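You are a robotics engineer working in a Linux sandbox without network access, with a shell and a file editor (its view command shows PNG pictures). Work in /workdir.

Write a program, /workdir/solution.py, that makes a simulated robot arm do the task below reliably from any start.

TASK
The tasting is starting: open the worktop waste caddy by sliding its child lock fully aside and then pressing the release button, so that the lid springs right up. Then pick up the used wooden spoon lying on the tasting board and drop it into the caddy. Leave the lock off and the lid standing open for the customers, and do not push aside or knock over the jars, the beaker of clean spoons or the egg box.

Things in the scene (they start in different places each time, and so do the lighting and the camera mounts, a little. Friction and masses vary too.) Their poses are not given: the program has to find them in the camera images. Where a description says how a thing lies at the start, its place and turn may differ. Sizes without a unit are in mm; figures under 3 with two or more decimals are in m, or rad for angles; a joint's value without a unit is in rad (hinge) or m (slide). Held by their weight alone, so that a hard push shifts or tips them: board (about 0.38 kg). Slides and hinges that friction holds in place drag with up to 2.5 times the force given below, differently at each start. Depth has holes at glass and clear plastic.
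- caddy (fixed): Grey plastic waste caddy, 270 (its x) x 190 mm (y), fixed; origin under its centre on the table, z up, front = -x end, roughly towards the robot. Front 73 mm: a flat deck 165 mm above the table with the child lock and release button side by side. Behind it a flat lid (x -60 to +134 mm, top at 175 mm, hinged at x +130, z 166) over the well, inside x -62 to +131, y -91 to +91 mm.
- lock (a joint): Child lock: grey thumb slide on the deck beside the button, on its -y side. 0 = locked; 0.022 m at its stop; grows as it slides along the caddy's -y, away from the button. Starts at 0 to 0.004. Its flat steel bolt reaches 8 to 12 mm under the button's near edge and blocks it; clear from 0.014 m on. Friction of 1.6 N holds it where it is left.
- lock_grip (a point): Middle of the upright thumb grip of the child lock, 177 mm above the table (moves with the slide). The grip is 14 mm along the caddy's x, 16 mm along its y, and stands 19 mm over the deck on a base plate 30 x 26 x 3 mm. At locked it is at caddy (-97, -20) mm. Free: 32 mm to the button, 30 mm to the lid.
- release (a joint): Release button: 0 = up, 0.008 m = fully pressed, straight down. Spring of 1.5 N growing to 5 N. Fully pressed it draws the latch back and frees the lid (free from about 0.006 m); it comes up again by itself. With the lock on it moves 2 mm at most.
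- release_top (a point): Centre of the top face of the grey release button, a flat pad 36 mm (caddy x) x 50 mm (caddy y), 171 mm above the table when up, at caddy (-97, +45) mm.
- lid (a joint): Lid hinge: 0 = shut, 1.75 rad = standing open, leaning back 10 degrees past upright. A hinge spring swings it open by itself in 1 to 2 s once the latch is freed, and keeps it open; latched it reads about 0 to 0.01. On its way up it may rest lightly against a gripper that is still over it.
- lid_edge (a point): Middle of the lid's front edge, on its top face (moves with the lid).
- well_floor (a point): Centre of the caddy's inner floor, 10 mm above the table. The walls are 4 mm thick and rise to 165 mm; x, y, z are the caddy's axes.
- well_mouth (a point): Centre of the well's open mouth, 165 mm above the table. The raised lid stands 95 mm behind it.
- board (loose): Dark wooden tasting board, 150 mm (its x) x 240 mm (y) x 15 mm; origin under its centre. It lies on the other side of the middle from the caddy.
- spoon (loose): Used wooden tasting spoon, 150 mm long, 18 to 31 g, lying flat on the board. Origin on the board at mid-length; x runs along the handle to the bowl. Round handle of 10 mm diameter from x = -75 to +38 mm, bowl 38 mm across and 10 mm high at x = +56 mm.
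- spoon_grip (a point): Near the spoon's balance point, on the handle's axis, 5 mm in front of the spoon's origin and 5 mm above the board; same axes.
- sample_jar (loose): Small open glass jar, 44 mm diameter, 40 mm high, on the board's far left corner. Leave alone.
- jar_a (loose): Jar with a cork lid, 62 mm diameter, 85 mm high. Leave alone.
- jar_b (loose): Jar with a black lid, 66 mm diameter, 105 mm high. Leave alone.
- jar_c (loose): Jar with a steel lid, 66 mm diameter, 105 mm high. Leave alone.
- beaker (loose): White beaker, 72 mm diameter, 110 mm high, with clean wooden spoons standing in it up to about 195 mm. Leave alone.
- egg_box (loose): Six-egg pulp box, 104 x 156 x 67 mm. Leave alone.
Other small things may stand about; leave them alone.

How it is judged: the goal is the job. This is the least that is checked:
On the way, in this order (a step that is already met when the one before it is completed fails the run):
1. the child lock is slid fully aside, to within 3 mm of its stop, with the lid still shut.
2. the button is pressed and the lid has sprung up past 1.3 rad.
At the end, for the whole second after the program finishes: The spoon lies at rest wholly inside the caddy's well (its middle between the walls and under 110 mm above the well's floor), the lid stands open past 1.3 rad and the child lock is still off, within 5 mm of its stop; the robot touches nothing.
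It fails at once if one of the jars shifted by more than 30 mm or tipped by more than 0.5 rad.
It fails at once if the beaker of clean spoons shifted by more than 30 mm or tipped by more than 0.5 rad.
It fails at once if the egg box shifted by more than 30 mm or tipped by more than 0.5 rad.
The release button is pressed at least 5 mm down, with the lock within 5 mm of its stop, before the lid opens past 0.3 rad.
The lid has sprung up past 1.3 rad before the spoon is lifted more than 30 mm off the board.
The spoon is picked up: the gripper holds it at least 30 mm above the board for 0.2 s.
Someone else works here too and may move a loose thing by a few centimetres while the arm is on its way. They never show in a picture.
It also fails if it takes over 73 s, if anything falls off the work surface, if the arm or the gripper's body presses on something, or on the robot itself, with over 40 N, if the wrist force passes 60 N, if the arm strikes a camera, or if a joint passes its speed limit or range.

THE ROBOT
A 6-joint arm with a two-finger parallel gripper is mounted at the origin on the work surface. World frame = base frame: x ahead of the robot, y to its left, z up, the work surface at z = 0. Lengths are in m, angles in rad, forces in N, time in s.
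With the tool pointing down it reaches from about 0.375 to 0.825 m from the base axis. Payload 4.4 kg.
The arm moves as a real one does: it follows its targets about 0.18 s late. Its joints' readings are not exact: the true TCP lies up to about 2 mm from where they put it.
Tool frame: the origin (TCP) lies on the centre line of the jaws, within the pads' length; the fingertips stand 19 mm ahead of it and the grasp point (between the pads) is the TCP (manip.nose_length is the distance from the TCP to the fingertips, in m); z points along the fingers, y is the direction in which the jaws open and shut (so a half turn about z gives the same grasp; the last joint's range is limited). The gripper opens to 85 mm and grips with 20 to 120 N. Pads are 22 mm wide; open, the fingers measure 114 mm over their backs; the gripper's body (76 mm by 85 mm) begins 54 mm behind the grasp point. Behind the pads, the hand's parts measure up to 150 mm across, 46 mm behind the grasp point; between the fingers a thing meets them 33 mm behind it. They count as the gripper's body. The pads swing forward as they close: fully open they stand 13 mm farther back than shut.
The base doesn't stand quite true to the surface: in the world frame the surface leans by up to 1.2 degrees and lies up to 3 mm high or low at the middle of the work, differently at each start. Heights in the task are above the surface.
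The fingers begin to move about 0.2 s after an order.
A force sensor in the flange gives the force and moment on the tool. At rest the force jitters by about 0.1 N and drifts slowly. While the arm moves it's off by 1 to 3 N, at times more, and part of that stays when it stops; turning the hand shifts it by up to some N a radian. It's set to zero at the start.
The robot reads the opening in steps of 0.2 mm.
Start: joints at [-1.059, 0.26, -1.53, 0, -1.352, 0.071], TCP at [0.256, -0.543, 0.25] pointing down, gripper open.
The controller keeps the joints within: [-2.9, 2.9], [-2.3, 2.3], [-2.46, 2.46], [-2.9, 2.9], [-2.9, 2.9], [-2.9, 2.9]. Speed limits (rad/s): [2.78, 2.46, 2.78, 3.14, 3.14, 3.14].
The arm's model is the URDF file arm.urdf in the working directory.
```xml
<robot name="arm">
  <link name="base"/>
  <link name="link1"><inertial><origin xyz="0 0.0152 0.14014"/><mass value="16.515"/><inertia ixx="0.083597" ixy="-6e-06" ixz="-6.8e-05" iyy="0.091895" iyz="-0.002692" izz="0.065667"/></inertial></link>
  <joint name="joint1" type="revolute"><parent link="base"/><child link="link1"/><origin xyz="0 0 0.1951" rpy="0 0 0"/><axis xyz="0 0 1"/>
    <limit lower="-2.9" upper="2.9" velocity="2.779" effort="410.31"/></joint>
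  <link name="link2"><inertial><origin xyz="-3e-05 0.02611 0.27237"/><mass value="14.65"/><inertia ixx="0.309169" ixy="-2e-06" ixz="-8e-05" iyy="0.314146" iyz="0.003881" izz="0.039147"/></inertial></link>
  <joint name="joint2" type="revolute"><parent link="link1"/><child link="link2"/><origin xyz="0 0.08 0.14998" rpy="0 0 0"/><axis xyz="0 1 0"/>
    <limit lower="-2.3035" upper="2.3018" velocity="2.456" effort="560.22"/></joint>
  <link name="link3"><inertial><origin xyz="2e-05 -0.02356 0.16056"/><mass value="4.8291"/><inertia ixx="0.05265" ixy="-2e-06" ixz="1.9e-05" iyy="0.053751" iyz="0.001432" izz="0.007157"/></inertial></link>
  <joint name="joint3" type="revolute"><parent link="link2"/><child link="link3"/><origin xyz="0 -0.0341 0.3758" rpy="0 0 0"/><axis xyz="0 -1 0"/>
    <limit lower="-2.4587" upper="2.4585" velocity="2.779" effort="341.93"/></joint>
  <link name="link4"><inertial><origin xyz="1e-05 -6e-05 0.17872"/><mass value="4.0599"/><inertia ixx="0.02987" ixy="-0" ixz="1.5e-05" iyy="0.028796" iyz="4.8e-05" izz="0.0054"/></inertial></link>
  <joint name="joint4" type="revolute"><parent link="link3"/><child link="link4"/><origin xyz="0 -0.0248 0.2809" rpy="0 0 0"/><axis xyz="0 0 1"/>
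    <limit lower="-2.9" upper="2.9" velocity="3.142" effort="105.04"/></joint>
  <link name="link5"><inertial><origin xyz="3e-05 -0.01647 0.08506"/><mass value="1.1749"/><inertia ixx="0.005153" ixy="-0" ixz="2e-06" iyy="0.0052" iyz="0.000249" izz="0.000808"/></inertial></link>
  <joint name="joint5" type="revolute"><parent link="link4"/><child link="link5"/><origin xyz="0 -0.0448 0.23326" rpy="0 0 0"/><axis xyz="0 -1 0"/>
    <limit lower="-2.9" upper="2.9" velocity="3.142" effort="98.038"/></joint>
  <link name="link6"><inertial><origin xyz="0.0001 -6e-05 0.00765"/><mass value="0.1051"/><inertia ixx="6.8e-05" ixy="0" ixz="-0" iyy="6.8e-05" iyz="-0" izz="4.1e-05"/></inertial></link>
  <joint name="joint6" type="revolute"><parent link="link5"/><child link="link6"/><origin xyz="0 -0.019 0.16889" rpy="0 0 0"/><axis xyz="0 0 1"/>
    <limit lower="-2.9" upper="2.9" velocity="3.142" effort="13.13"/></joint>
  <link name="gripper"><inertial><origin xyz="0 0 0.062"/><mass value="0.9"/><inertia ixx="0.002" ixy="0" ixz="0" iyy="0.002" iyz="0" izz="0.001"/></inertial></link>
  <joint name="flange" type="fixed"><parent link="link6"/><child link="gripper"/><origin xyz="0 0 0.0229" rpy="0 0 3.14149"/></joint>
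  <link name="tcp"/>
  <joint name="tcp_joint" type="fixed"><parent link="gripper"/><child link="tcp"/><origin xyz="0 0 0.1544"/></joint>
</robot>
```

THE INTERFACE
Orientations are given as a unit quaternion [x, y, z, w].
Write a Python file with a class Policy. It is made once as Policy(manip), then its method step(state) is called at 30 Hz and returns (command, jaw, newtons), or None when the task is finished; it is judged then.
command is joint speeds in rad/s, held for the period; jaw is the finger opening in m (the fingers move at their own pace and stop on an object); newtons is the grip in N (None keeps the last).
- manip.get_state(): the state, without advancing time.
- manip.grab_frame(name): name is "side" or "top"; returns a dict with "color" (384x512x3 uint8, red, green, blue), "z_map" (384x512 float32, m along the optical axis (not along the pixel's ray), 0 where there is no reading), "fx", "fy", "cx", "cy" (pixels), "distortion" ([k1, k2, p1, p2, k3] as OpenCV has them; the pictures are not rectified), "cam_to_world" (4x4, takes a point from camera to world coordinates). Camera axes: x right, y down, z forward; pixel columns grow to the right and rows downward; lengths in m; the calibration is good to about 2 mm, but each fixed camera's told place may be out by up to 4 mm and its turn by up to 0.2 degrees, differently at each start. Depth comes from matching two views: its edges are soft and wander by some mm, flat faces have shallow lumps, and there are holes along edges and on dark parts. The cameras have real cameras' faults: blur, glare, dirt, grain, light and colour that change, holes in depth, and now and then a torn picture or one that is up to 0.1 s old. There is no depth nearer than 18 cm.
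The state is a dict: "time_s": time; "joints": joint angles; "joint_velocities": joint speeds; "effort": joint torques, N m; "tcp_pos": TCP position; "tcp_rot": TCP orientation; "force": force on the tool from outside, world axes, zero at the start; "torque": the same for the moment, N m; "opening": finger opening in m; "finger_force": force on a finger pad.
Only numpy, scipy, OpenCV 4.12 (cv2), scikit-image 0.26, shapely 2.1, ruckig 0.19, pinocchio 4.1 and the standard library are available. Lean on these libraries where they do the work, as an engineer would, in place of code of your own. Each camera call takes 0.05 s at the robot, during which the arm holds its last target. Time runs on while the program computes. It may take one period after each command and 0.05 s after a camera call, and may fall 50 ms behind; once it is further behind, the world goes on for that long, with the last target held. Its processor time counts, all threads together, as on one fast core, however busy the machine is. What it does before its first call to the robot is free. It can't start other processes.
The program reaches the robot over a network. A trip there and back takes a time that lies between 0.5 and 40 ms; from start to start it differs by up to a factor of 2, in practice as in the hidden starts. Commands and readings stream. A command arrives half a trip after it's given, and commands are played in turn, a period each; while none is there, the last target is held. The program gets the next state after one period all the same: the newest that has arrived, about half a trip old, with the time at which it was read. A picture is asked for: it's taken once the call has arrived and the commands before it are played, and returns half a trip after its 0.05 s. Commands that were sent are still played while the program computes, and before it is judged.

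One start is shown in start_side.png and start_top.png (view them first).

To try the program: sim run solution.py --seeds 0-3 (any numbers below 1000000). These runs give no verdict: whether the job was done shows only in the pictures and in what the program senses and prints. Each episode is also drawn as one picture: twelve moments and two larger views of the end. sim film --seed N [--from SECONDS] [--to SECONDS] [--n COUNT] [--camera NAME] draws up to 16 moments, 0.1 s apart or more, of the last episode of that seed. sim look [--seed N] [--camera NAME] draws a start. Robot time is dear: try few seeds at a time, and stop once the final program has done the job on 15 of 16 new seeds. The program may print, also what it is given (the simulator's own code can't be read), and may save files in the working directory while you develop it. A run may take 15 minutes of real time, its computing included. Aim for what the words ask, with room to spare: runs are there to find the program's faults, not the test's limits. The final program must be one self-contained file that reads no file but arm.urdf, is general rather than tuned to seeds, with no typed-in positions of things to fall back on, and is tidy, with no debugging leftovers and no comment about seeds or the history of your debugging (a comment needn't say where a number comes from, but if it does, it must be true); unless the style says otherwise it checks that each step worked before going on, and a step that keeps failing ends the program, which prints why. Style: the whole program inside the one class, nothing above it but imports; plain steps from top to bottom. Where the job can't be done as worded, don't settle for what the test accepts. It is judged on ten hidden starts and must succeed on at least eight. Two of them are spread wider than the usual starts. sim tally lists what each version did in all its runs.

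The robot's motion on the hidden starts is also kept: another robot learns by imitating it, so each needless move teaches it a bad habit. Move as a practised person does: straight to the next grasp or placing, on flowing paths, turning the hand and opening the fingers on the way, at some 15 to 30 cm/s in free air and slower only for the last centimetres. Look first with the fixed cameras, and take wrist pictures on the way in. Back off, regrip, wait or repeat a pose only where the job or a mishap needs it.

View /workdir/start_side.png

View /workdir/start_top.png

```bash
cd /workdir; ls -la; sim --help; nproc; python3 -V
```

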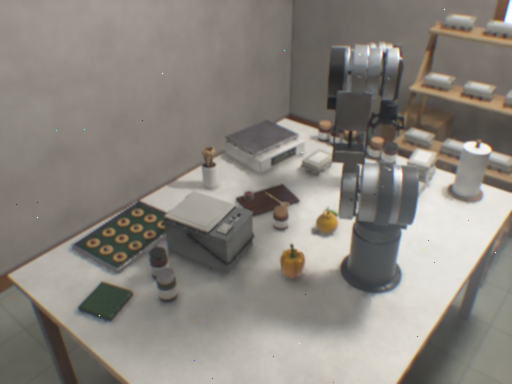

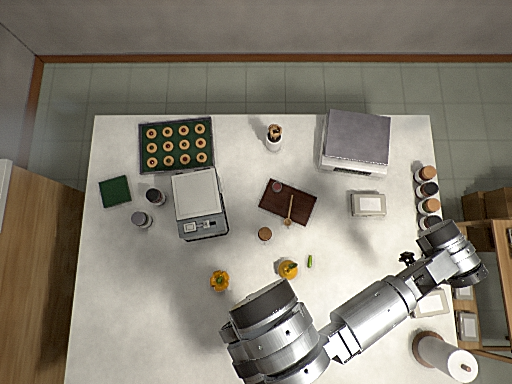

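```text
total 548
drwxr-xr-x  3 agent agent   4096 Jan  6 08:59 .
drwxr-xr-x 23 root  root    4096 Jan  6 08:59 ..
-rw-r--r--  1 agent agent   3039 Jan  1  1970 arm.urdf
drwxr-xr-x  2 agent agent   4096 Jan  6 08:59 pics
-rw-r--r--  1 agent agent 217764 Jan  1  1970 start_side.png
-rw-r--r--  1 agent agent 322524 Jan  1  1970 start_top.png
usage: sim [-h] {run,look,film,tally} ...

positional arguments:
  {run,look,film,tally}

options:
  -h, --help            show this help message and exit
4
Python 3.13.15
```

```bash
cd /workdir; for c in run look film tally; do sim $c --help; done; ls pics; cat arm.urdf | head -5; python3 -c "import matplotlib; print(matplotlib.__version__)"; pip list 2>/dev/null
```

```text
usage: sim run [-h] [--seeds SEEDS] [--film] program

positional arguments:
  program

options:
  -h, --help     show this help message and exit
  --seeds SEEDS
  --film
usage: sim look [-h] [--seed SEED] [--camera CAMERA]

options:
  -h, --help       show this help message and exit
  --seed SEED
  --camera CAMERA
usage: sim film [-h] [--seed SEED] [--from START] [--to STOP] [--n N]
                [--camera CAMERA]

options:
  -h, --help       show this help message and exit
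  --seed SEED
  --from START
  --to STOP
  --n N
  --camera CAMERA
usage: sim tally [-h] [program]

positional arguments:
  program

options:
  -h, --help  show this help message and exit
<robot name="arm">
  <link name="base"/>
  <link name="link1"><inertial><origin xyz="0 0.0152 0.14014"/><mass value="16.515"/><inertia ixx="0.083597" ixy="-6e-06" ixz="-6.8e-05" iyy="0.091895" iyz="-0.002692" izz="0.065667"/></inertial></link>
  <joint name="joint1" type="revolute"><parent link="base"/><child link="link1"/><origin xyz="0 0 0.1951" rpy="0 0 0"/><axis xyz="0 0 1"/>
    <limit lower="-2.9" upper="2.9" velocity="2.779" effort="410.31"/></joint>
Traceback (most recent call last):
  File "<string>", line 1, in <module>
    import matplotlib; print(matplotlib.__version__)
    ^^^^^^^^^^^^^^^^^
ModuleNotFoundError: No module named 'matplotlib'
```

```bash
cd /workdir; mkdir -p data dev; cat > dev/capture.py <<'E'
import pickle, time, numpy as np
class Policy:
    def __init__(self, manip):
        self.m = manip
    def step(self, state):
        fr = {"top": [], "side": []}
        for i in range(6):
            for n in fr:
                fr[n].append(self.m.grab_frame(n))
        f = fr["top"][0]
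        key = "%d" % (time.time()*1000)
        pickle.dump((fr, state), open("data/cap_%s.pkl" % key, "wb"))
        print(key, state, self.m.get_state()["time_s"], self.m.nose_length, [a for a in dir(self.m) if a[0] != "_"])
        for n in fr:
            print({k: v for k, v in fr[n][0].items() if k not in ("color", "z_map")})
        return None
E
time sim run dev/capture.py --seeds 0-1; ls data pics
```

```text
seed 0: ran (1.92 s)
  peaks (forces smoothed over 0.04 s; joint_speed as a share of its limit): {'wrist_N': 0.03, 'joint_speed': 0.0}
  printed:
    1799226153953 {'time_s': 0.0, 'joints': array([-1.05879633e+00,  2.60502453e-01, -1.53044746e+00,  7.75352240e-05,
           -1.35170228e+00,  7.12972599e-02]), 'joint_velocities': array([ 0.00069956, -0.00031684, -0.00095263, -0.00027934, -0.00064904,
            0.00011787]), 'effort': array([-4.40305789e-01, -5.59820588e+01,  3.60983859e+01, -1.32959146e+00,
            2.99619004e-02,  7.97687307e-03]), 'tcp_pos': array([ 0.25585768, -0.54237626,  0.24972413]), 'tcp_rot': array([ 8.44585676e-01, -5.35420166e-01, -4.48550347e-04, -2.84414666e-04]), 'force': array([0., 0., 0.]), 'torque': array([-6.14389870e-05, -8.64466176e-04,  5.22924580e-04]), 'finger_force': 0.0, 'opening': 0.085306} 0.625 0.019 ['Unreachable', 'get_state', 'grab_frame', 'nose_length']
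    {'fx': 313.576, 'fy': 313.208, 'cx': 259.348, 'cy': 194.332, 'distortion': array([-5.293e-02,  5.821e-02,  7.000e-05,  2.400e-04, -1.911e-02]), 'cam_to_world': array([[-0.00586699, -0.98059133,  0.19597503,  0.30881597],
           [-0.99993479,  0.00767309,  0.00845798, -0.02494752],
           [-0.00979756, -0.19591263, -0.98057241,  1.43825602],
           [ 0.        ,  0.        ,  0.        ,  1.        ]])}
    {'fx': 487.0613333333333, 'fy': 486.6453333333333, 'cx': 249.81466666666668, 'cy': 186.8493333333333, 'distortion': array([0., 0., 0., 0., 0.]), 'cam_to_world': array([[-0.7578946 , -0.36989307,  0.5373778 , -0.50290139],
           [-0.65233651,  0.42051432, -0.63057496,  1.24828612],
           [ 0.00727024, -0.82846051, -0.56000029,  1.24123071],
           [ 0.        ,  0.        ,  0.        ,  1.        ]])}
seed 1: ran (1.92 s)
  peaks (forces smoothed over 0.04 s; joint_speed as a share of its limit): {'wrist_N': 0.04, 'joint_speed': 0.0}
  printed:
    1799226154254 {'time_s': 0.0, 'joints': array([-1.05880740e+00,  2.60505201e-01, -1.53044873e+00,  7.21727969e-05,
           -1.35170108e+00,  7.13007320e-02]), 'joint_velocities': array([-0.00030244,  0.00019625, -0.00130168, -0.00039245,  0.00128451,
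            0.00101858]), 'effort': array([ 7.53098793e-01, -5.61847898e+01,  3.60735909e+01, -1.26025191e+00,
            4.00091777e-02,  1.86538625e-02]), 'tcp_pos': array([ 0.25584992, -0.54237967,  0.24972218]), 'tcp_rot': array([ 8.44582095e-01, -5.35425812e-01, -4.51028339e-04, -2.82778955e-04]), 'force': array([0., 0., 0.]), 'torque': array([0.01001965, 0.00667938, 0.00377552]), 'finger_force': 0.0, 'opening': 0.085306} 0.625 0.019 ['Unreachable', 'get_state', 'grab_frame', 'nose_length']
    {'fx': 313.576, 'fy': 313.208, 'cx': 259.348, 'cy': 194.332, 'distortion': array([-5.293e-02,  5.821e-02,  7.000e-05,  2.400e-04, -1.911e-02]), 'cam_to_world': array([[-3.84993174e-02, -9.81684055e-01,  1.86585686e-01,
             3.17481790e-01],
           [-9.99239211e-01,  3.89854703e-02, -1.06446001e-03,
             2.48223637e-03],
           [-6.22916730e-03, -1.86484715e-01, -9.82438114e-01,
             1.46247828e+00],
           [ 0.00000000e+00,  0.00000000e+00,  0.00000000e+00,
             1.00000000e+00]])}
    {'fx': 487.0613333333333, 'fy': 486.6453333333333, 'cx': 249.81466666666668, 'cy': 186.8493333333333, 'distortion': array([0., 0., 0., 0., 0.]), 'cam_to_world': array([[-0.77363981, -0.35423384,  0.52535685, -0.48317256],
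           [-0.63360209,  0.43964116, -0.63660352,  1.27792472],
           [-0.00546198, -0.82536903, -0.56456721,  1.25436959],
           [ 0.        ,  0.        ,  0.        ,  1.        ]])}
2 run
data:
cap_1799226153953.pkl
cap_1799226154254.pkl

pics:

real	0m5.743s
user	0m0.013s
sys	0m0.009s
```

```bash
cd /workdir; sed -i '/print/d; s/^        for n in fr:$//' dev/capture.py; cat > dev/capture.py <<'E'
import pickle, time, numpy as np
class Policy:
    def __init__(self, manip):
        self.m = manip
    def step(self, state):
        fr = {"top": [], "side": []}
        for i in range(6):
            for n in fr:
                fr[n].append(self.m.grab_frame(n))
        key = "%d" % (time.time()*1000)
        pickle.dump((fr, state), open("data/cap_%s.pkl" % key, "wb"))
        print(key)
        return None
E
mv data/cap_1799226153953.pkl data/s0.pkl; mv data/cap_1799226154254.pkl data/s1.pkl
sim run dev/capture.py --seeds 2-11 > out.txt; python3 - <<'E'
import re,os
t=open('out.txt').read()
for s,k in re.findall(r'seed (\d+):.*?printed:\s+(\d+)',t,re.S): os.rename(f'data/cap_{k}.pkl',f'data/s{s}.pkl')
E
ls data pics; sim look --seed 0
cat > dev/view.py <<'E'
import pickle,cv2,numpy as np
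for n in ('top','side'):
    ims=[]
    for s in range(12):
        fr,_=pickle.load(open(f'data/s{s}.pkl','rb'))
        im=fr[n][0]['color'][...,::-1]
        ims.append(im)
    cv2.imwrite(f'pics/all_{n}.png',np.vstack([np.hstack(ims[i*4:i*4+4]) for i in range(3)]))
E
python3 dev/view.py
```

View /workdir/pics/all_top.png

View /workdir/pics/all_side.png

```text
data:
s0.pkl
s1.pkl
s10.pkl
s11.pkl
s2.pkl
s3.pkl
s4.pkl
s5.pkl
s6.pkl
s7.pkl
s8.pkl
s9.pkl

pics:
picture: /workdir/pics/look_1.png
```

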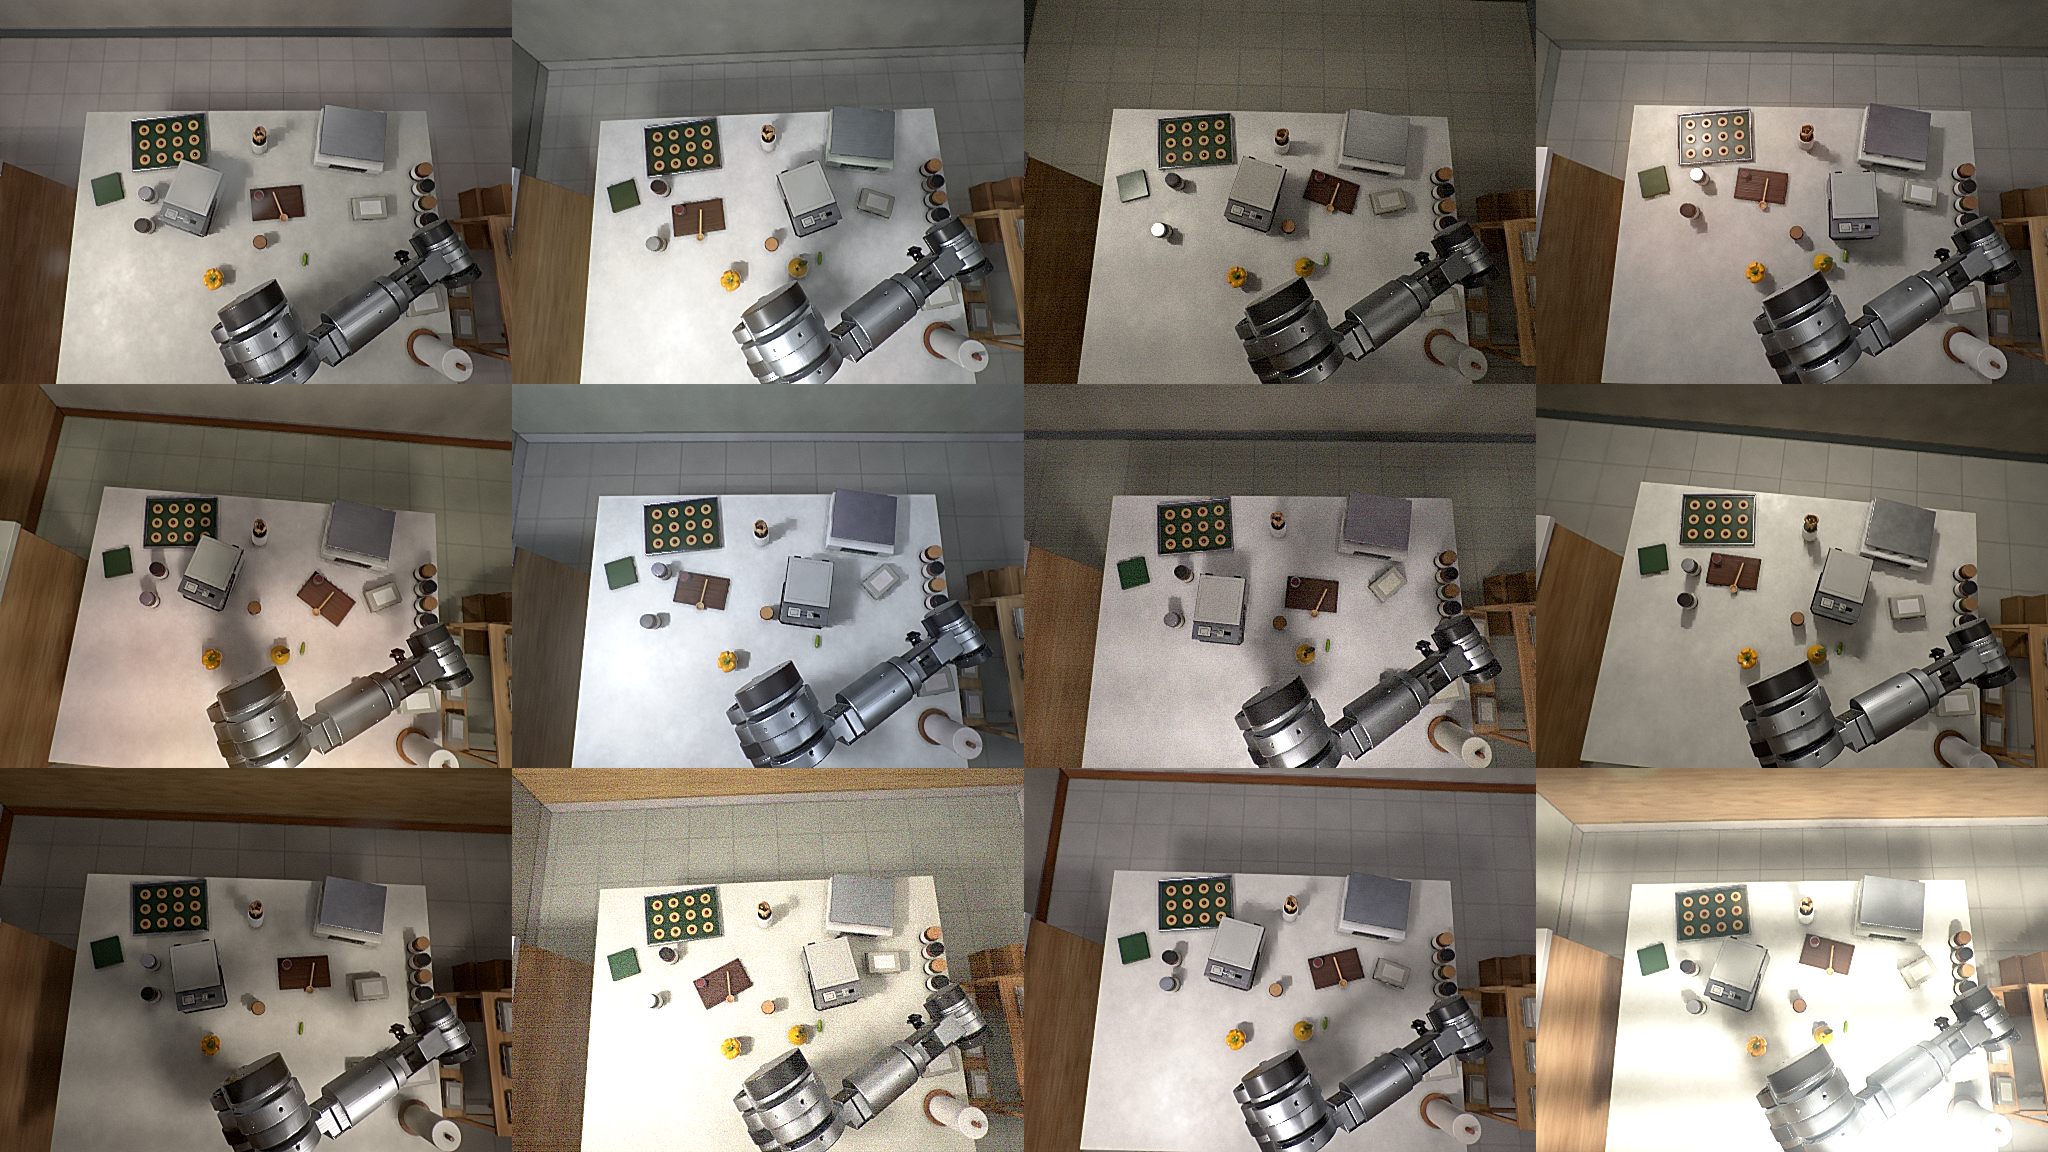

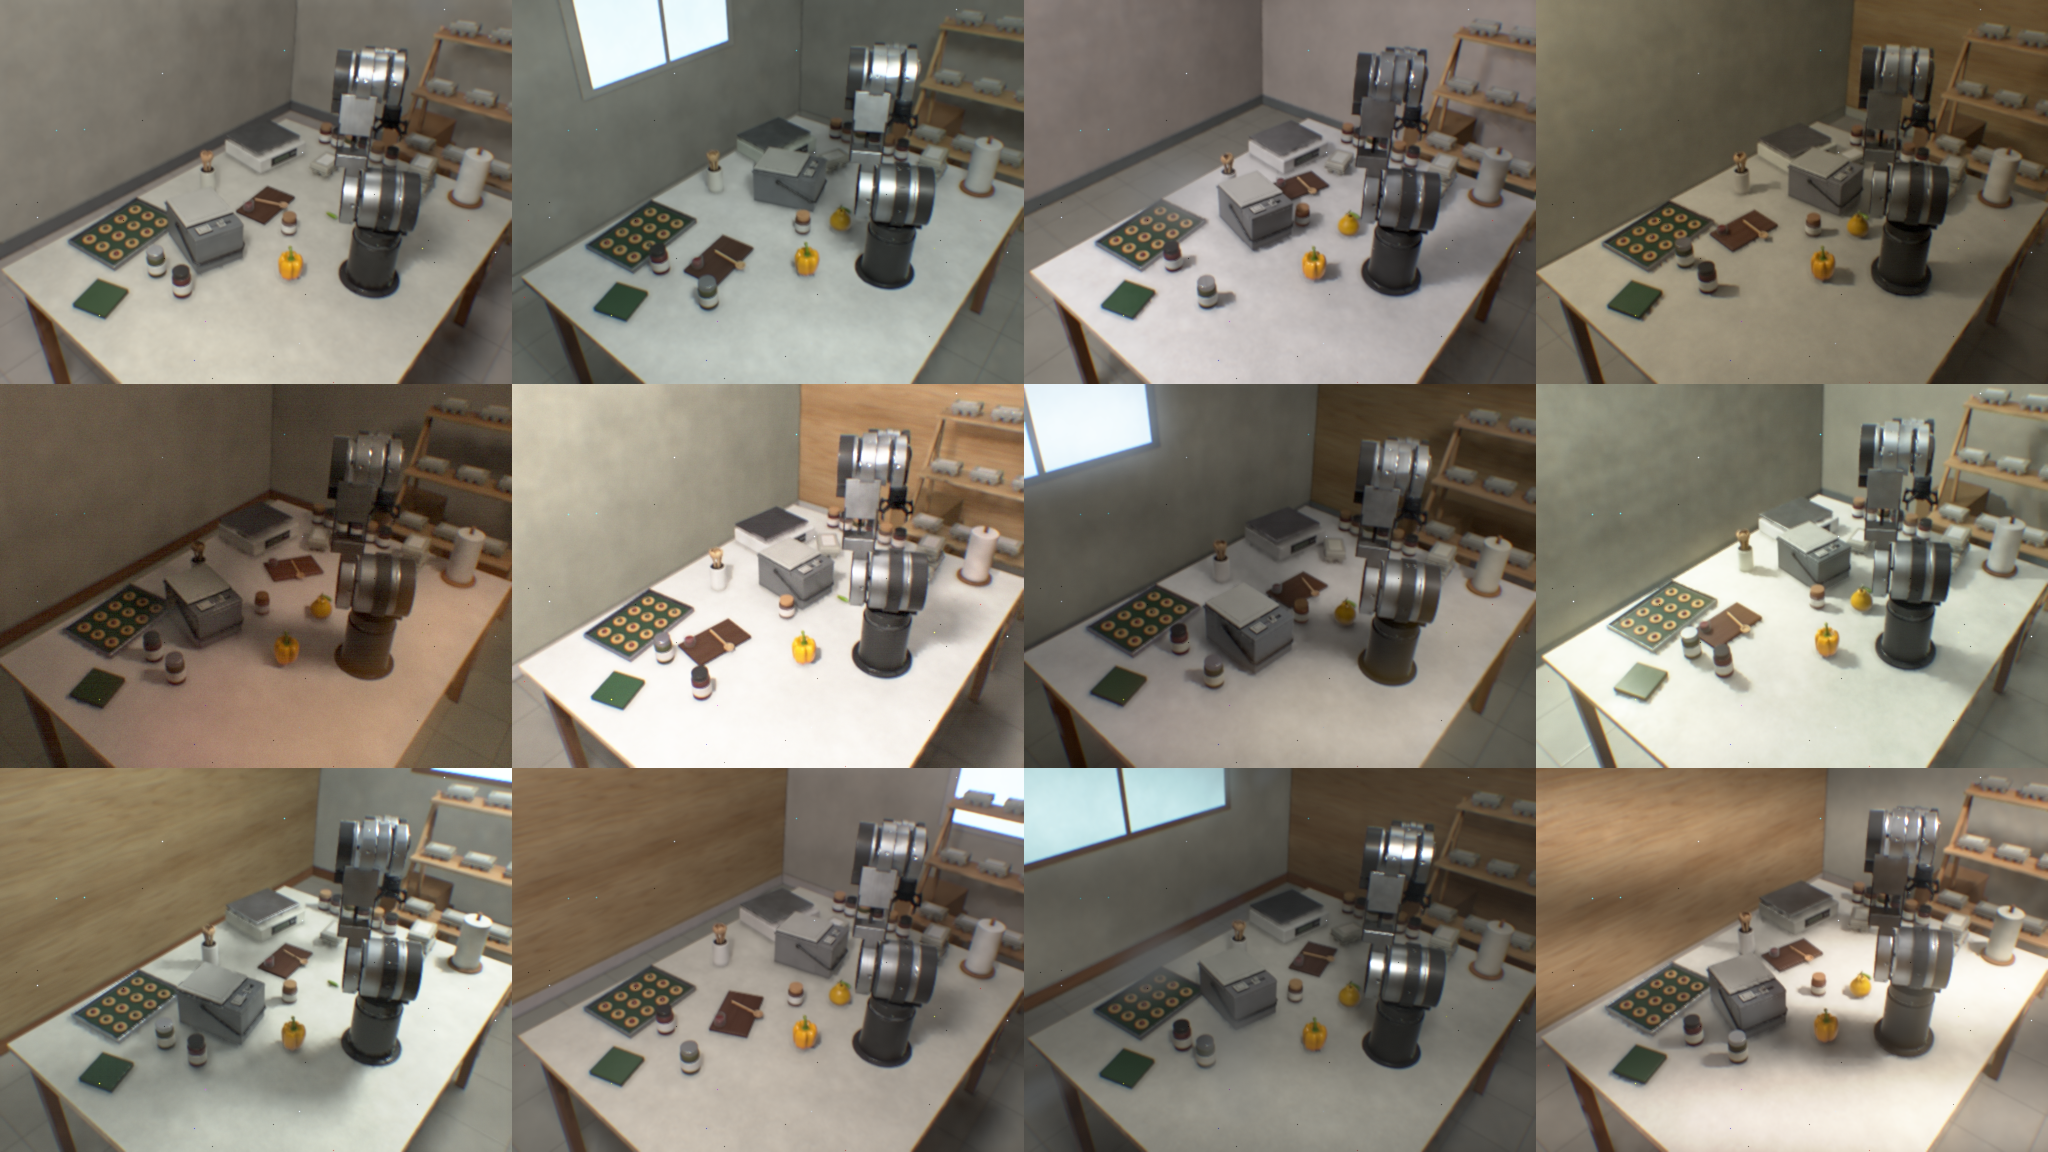

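```bash
cd /workdir; cat > dev/common.py <<'E'
import pickle,cv2,numpy as np
def load(s): return pickle.load(open(f'/workdir/data/s{s}.pkl','rb'))[0]
def K(f): return np.array([[f['fx'],0,f['cx']],[0,f['fy'],f['cy']],[0,0,1]])
def rays(f):
    u,v=np.meshgrid(np.arange(512.),np.arange(384.))
    p=cv2.undistortPoints(np.stack([u,v],-1).reshape(-1,1,2),K(f),f['distortion']).reshape(384,512,2)
    return np.dstack([p,np.ones((384,512))])
def cloud(f,z):
    T=f['cam_to_world']; return (rays(f)*z[...,None])@T[:3,:3].T+T[:3,3]
def proj(f,P):
    T=f['cam_to_world']; c=(P.reshape(-1,3)-T[:3,3])@T[:3,:3]
    x,y=c[:,0]/c[:,2],c[:,1]/c[:,2];k1,k2,p1,p2,k3=f['distortion'];r=x*x+y*y
    d=1+r*(k1+r*(k2+r*k3))
    return np.stack([f['fx']*(x*d+2*p1*x*y+p2*(r+2*x*x))+f['cx'],f['fy']*(y*d+p1*(r+2*y*y)+2*p2*x*y)+f['cy']],-1).reshape(P.shape[:-1]+(2,)).astype(np.float32)
E
cat > dev/v2.py <<'E'
import sys; sys.path.insert(0,'dev')
from common import *
rows=[]
for s in (0,2,9):
    fr=load(s)['top']; f=fr[0]
    c=np.mean([g['color'] for g in fr],0).astype(np.uint8)[...,::-1]
    Z=np.array([g['z_map'] for g in fr]); Z[Z==0]=np.nan; z=np.nanmedian(Z,0)
    h=cloud(f,z)[...,2]
    h1=cloud(f,Z[0])[...,2]
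    def col(h):
        o=cv2.applyColorMap(np.clip(np.nan_to_num(h+.02)/.22*255,0,255).astype(np.uint8),cv2.COLORMAP_TURBO); o[np.isnan(h)]=0; return o
    sl=np.s_[140:270,140:360]
    rows.append(np.hstack([cv2.resize(a[sl],None,fx=3,fy=3,interpolation=cv2.INTER_CUBIC if i==0 else cv2.INTER_NEAREST) for i,a in enumerate((c,col(h),col(h1)))]))
cv2.imwrite('pics/v.png',np.vstack(rows))
E
python3 dev/v2.py 2>/dev/null
```

View /workdir/pics/v.png

View /workdir/pics/look_1.png

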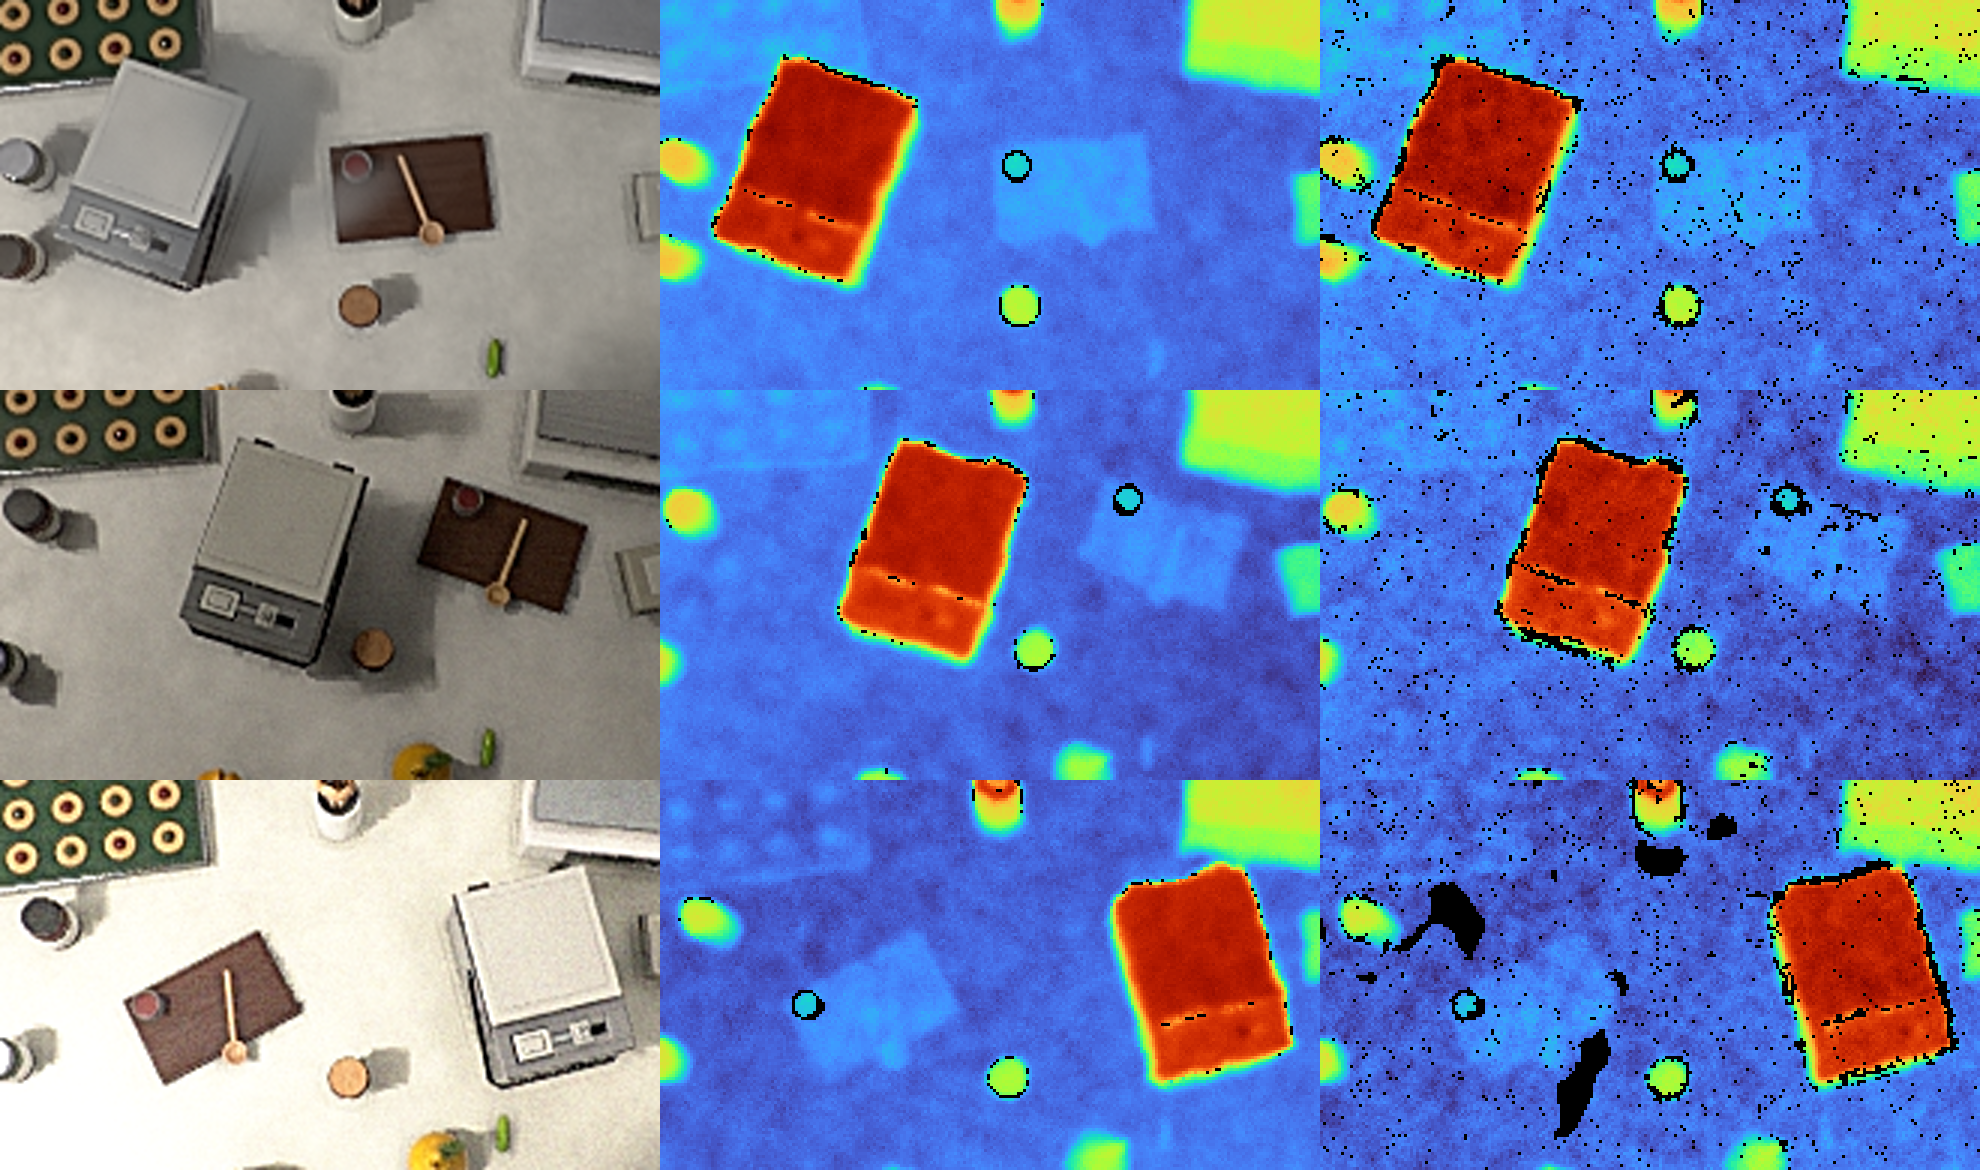

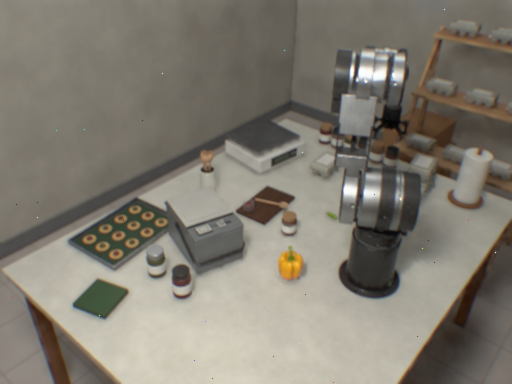

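```bash
cd /workdir; cat > dev/v3.py <<'E'
import sys,warnings; sys.path.insert(0,'dev'); warnings.simplefilter('ignore')
from common import *
np.set_printoptions(precision=1,suppress=True,linewidth=200)
def plane(P):
    P=P[(P[...,0]>0.2)&(P[...,0]<0.95)&(abs(P[...,1])<0.6)&(abs(P[...,2])<0.03)]
    A=np.c_[P[:,0]-0.6,P[:,1],np.ones(len(P))]; k=np.ones(len(P),bool)
    for t in (.012,.008,.006,.005,.005):
        c=np.linalg.lstsq(A[k],P[k,2],rcond=None)[0]; r=P[:,2]-A@c; k=abs(r)<t
    return c,r[k].std()
ims=[];ims2=[]
for s in range(12):
    D=load(s); out=[]
    for n in ('side','top'):
        fr=D[n]; f=fr[0]
        Z=np.array([g['z_map'] for g in fr]); Z[Z==0]=np.nan; z=np.nanmedian(Z,0)
        P=cloud(f,z); c,sd=plane(P); out.append((c*1000,round(sd*1000,1)))
    h=P[...,2]-(c[0]*(P[...,0]-.6)+c[1]*P[...,1]+c[2])
    m=((h>.15)&(h<.2)&(P[...,0]>.3)&(P[...,0]<.95)&(abs(P[...,1])<.55)).astype(np.uint8)
    m=cv2.morphologyEx(m,cv2.MORPH_CLOSE,np.ones((3,3)))&np.isfinite(h)
    n,l,st,_=cv2.connectedComponentsWithStats(m.astype(np.uint8)); k=1+st[1:,4].argmax()
    (cx,cy),(w,hh),a=cv2.minAreaRect((P[l==k][:,:2]*1000).astype(np.float32))
    if w<hh: a+=90;w,hh=hh,w
    a=np.radians((a+90)%180-90)
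    R=np.array([[np.cos(a),-np.sin(a)],[np.sin(a),np.cos(a)]])
    L=(P[...,:2]-np.array([cx,cy])/1000)@R
    lid=(L[...,0]>-.04)&(L[...,0]<.11)&(abs(L[...,1])<.07)&(h>.1)
    print(s,out,np.array([cx,cy,w,hh,np.degrees(a),np.median(h[lid])*1000]))
    gx,gy=np.meshgrid(np.arange(160,-160,-.66),np.arange(120,-120,-.66),indexing='ij')
    W=np.stack([gx,gy],-1)/1000@R.T+np.array([cx,cy])/1000
    W=np.dstack([W,c[0]*(W[...,0]-.6)+c[1]*W[...,1]+c[2]+.17])
    for n,o in (('top',ims),('side',ims2)):
        col=np.mean([g['color'] for g in D[n]],0).astype(np.float32)[...,::-1]
        im=cv2.remap(col,proj(D[n][0],W),None,cv2.INTER_CUBIC); o.append(np.clip(im*170/np.median(im[100:250,100:250]),0,255))
cv2.imwrite('pics/v.png',np.vstack([np.hstack(ims[:6]),np.hstack(ims[6:]),np.hstack(ims2[:6])]))
E
python3 dev/v3.py
```

View /workdir/pics/v.png

```text
0 [(array([ 9.2, 14.4, -5.2]), np.float64(2.7)), (array([ 1.2, 13.5, 11.4]), np.float64(2.4))] [562.9 271.  267.5 198.6 -20.1 174.7]
1 [(array([-10.5,   1. ,  -0.3]), np.float64(2.7)), (array([-14.3,   4. ,   2.5]), np.float64(2.5))] [ 556.6 -156.4  271.   196.8   18.6  175.6]
2 [(array([14.1, 14.7,  5.1]), np.float64(2.7)), (array([10.4, 15.2,  7.2]), np.float64(2.5))] [579.8 108.6 274.6 192.4 -16.  175.4]
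3 [(array([31.9,  4.2,  5.6]), np.float64(2.7)), (array([23.4,  4.3,  1.4]), np.float64(2.4))] [ 509.6 -231.5  270.2  192.9    2.7  176. ]
4 [(array([ 0.7, -0.2,  4. ]), np.float64(2.6)), (array([-10.1,  -2.8,  -0.1]), np.float64(2.5))] [592.4 219.2 274.2 197.5 -17.9 175.5]
5 [(array([ 6.7, 23. ,  4. ]), np.float64(2.6)), (array([ 2.2, 19.2, -9.7]), np.float64(2.5))] [ 505.8 -160.4  275.1  195.7  -10.3  177.7]
6 [(array([ 0.7,  6.1, 10.9]), np.float64(2.6)), (array([-10.9,   1.7,  -0.4]), np.float64(2.5))] [446.  249.9 275.1 196.7  -5.  176.7]
7 [(array([17.9, 21.1, -0.4]), np.float64(2.7)), (array([15.4, 17.4, -4.8]), np.float64(2.5))] [ 561.  -193.3  281.2  194.4  -12.1  177.6]
8 [(array([-0.3, -1.6,  5.7]), np.float64(2.6)), (array([-4.6, -0.1,  2.3]), np.float64(2.5))] [509.3 246.7 271.  194.4  10.1 176.2]
9 [(array([ -9. ,  -1.8, -10.3]), np.float64(2.7)), (array([-10.3,  -6.9,   6.2]), np.float64(2.5))] [ 528.  -262.1  270.9  196.6   10.9  175.8]
10 [(array([-0.1,  9.9, -3.3]), np.float64(2.6)), (array([-10.9,  11.3,  -2.7]), np.float64(2.5))] [594.5 194.7 274.2 194.5 -14.7 175.5]
11 [(array([21.6, -2.9,  4.3]), np.float64(2.8)), (array([ 8.8, -6. , -5.9]), np.float64(2.5))] [525.7 264.8 274.3 201.1 -19.  175.7]
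[ WARN:0@2.739] global loadsave.cpp:1063 imwrite_ Unsupported depth image for selected encoder is fallbacked to CV_8U.
```

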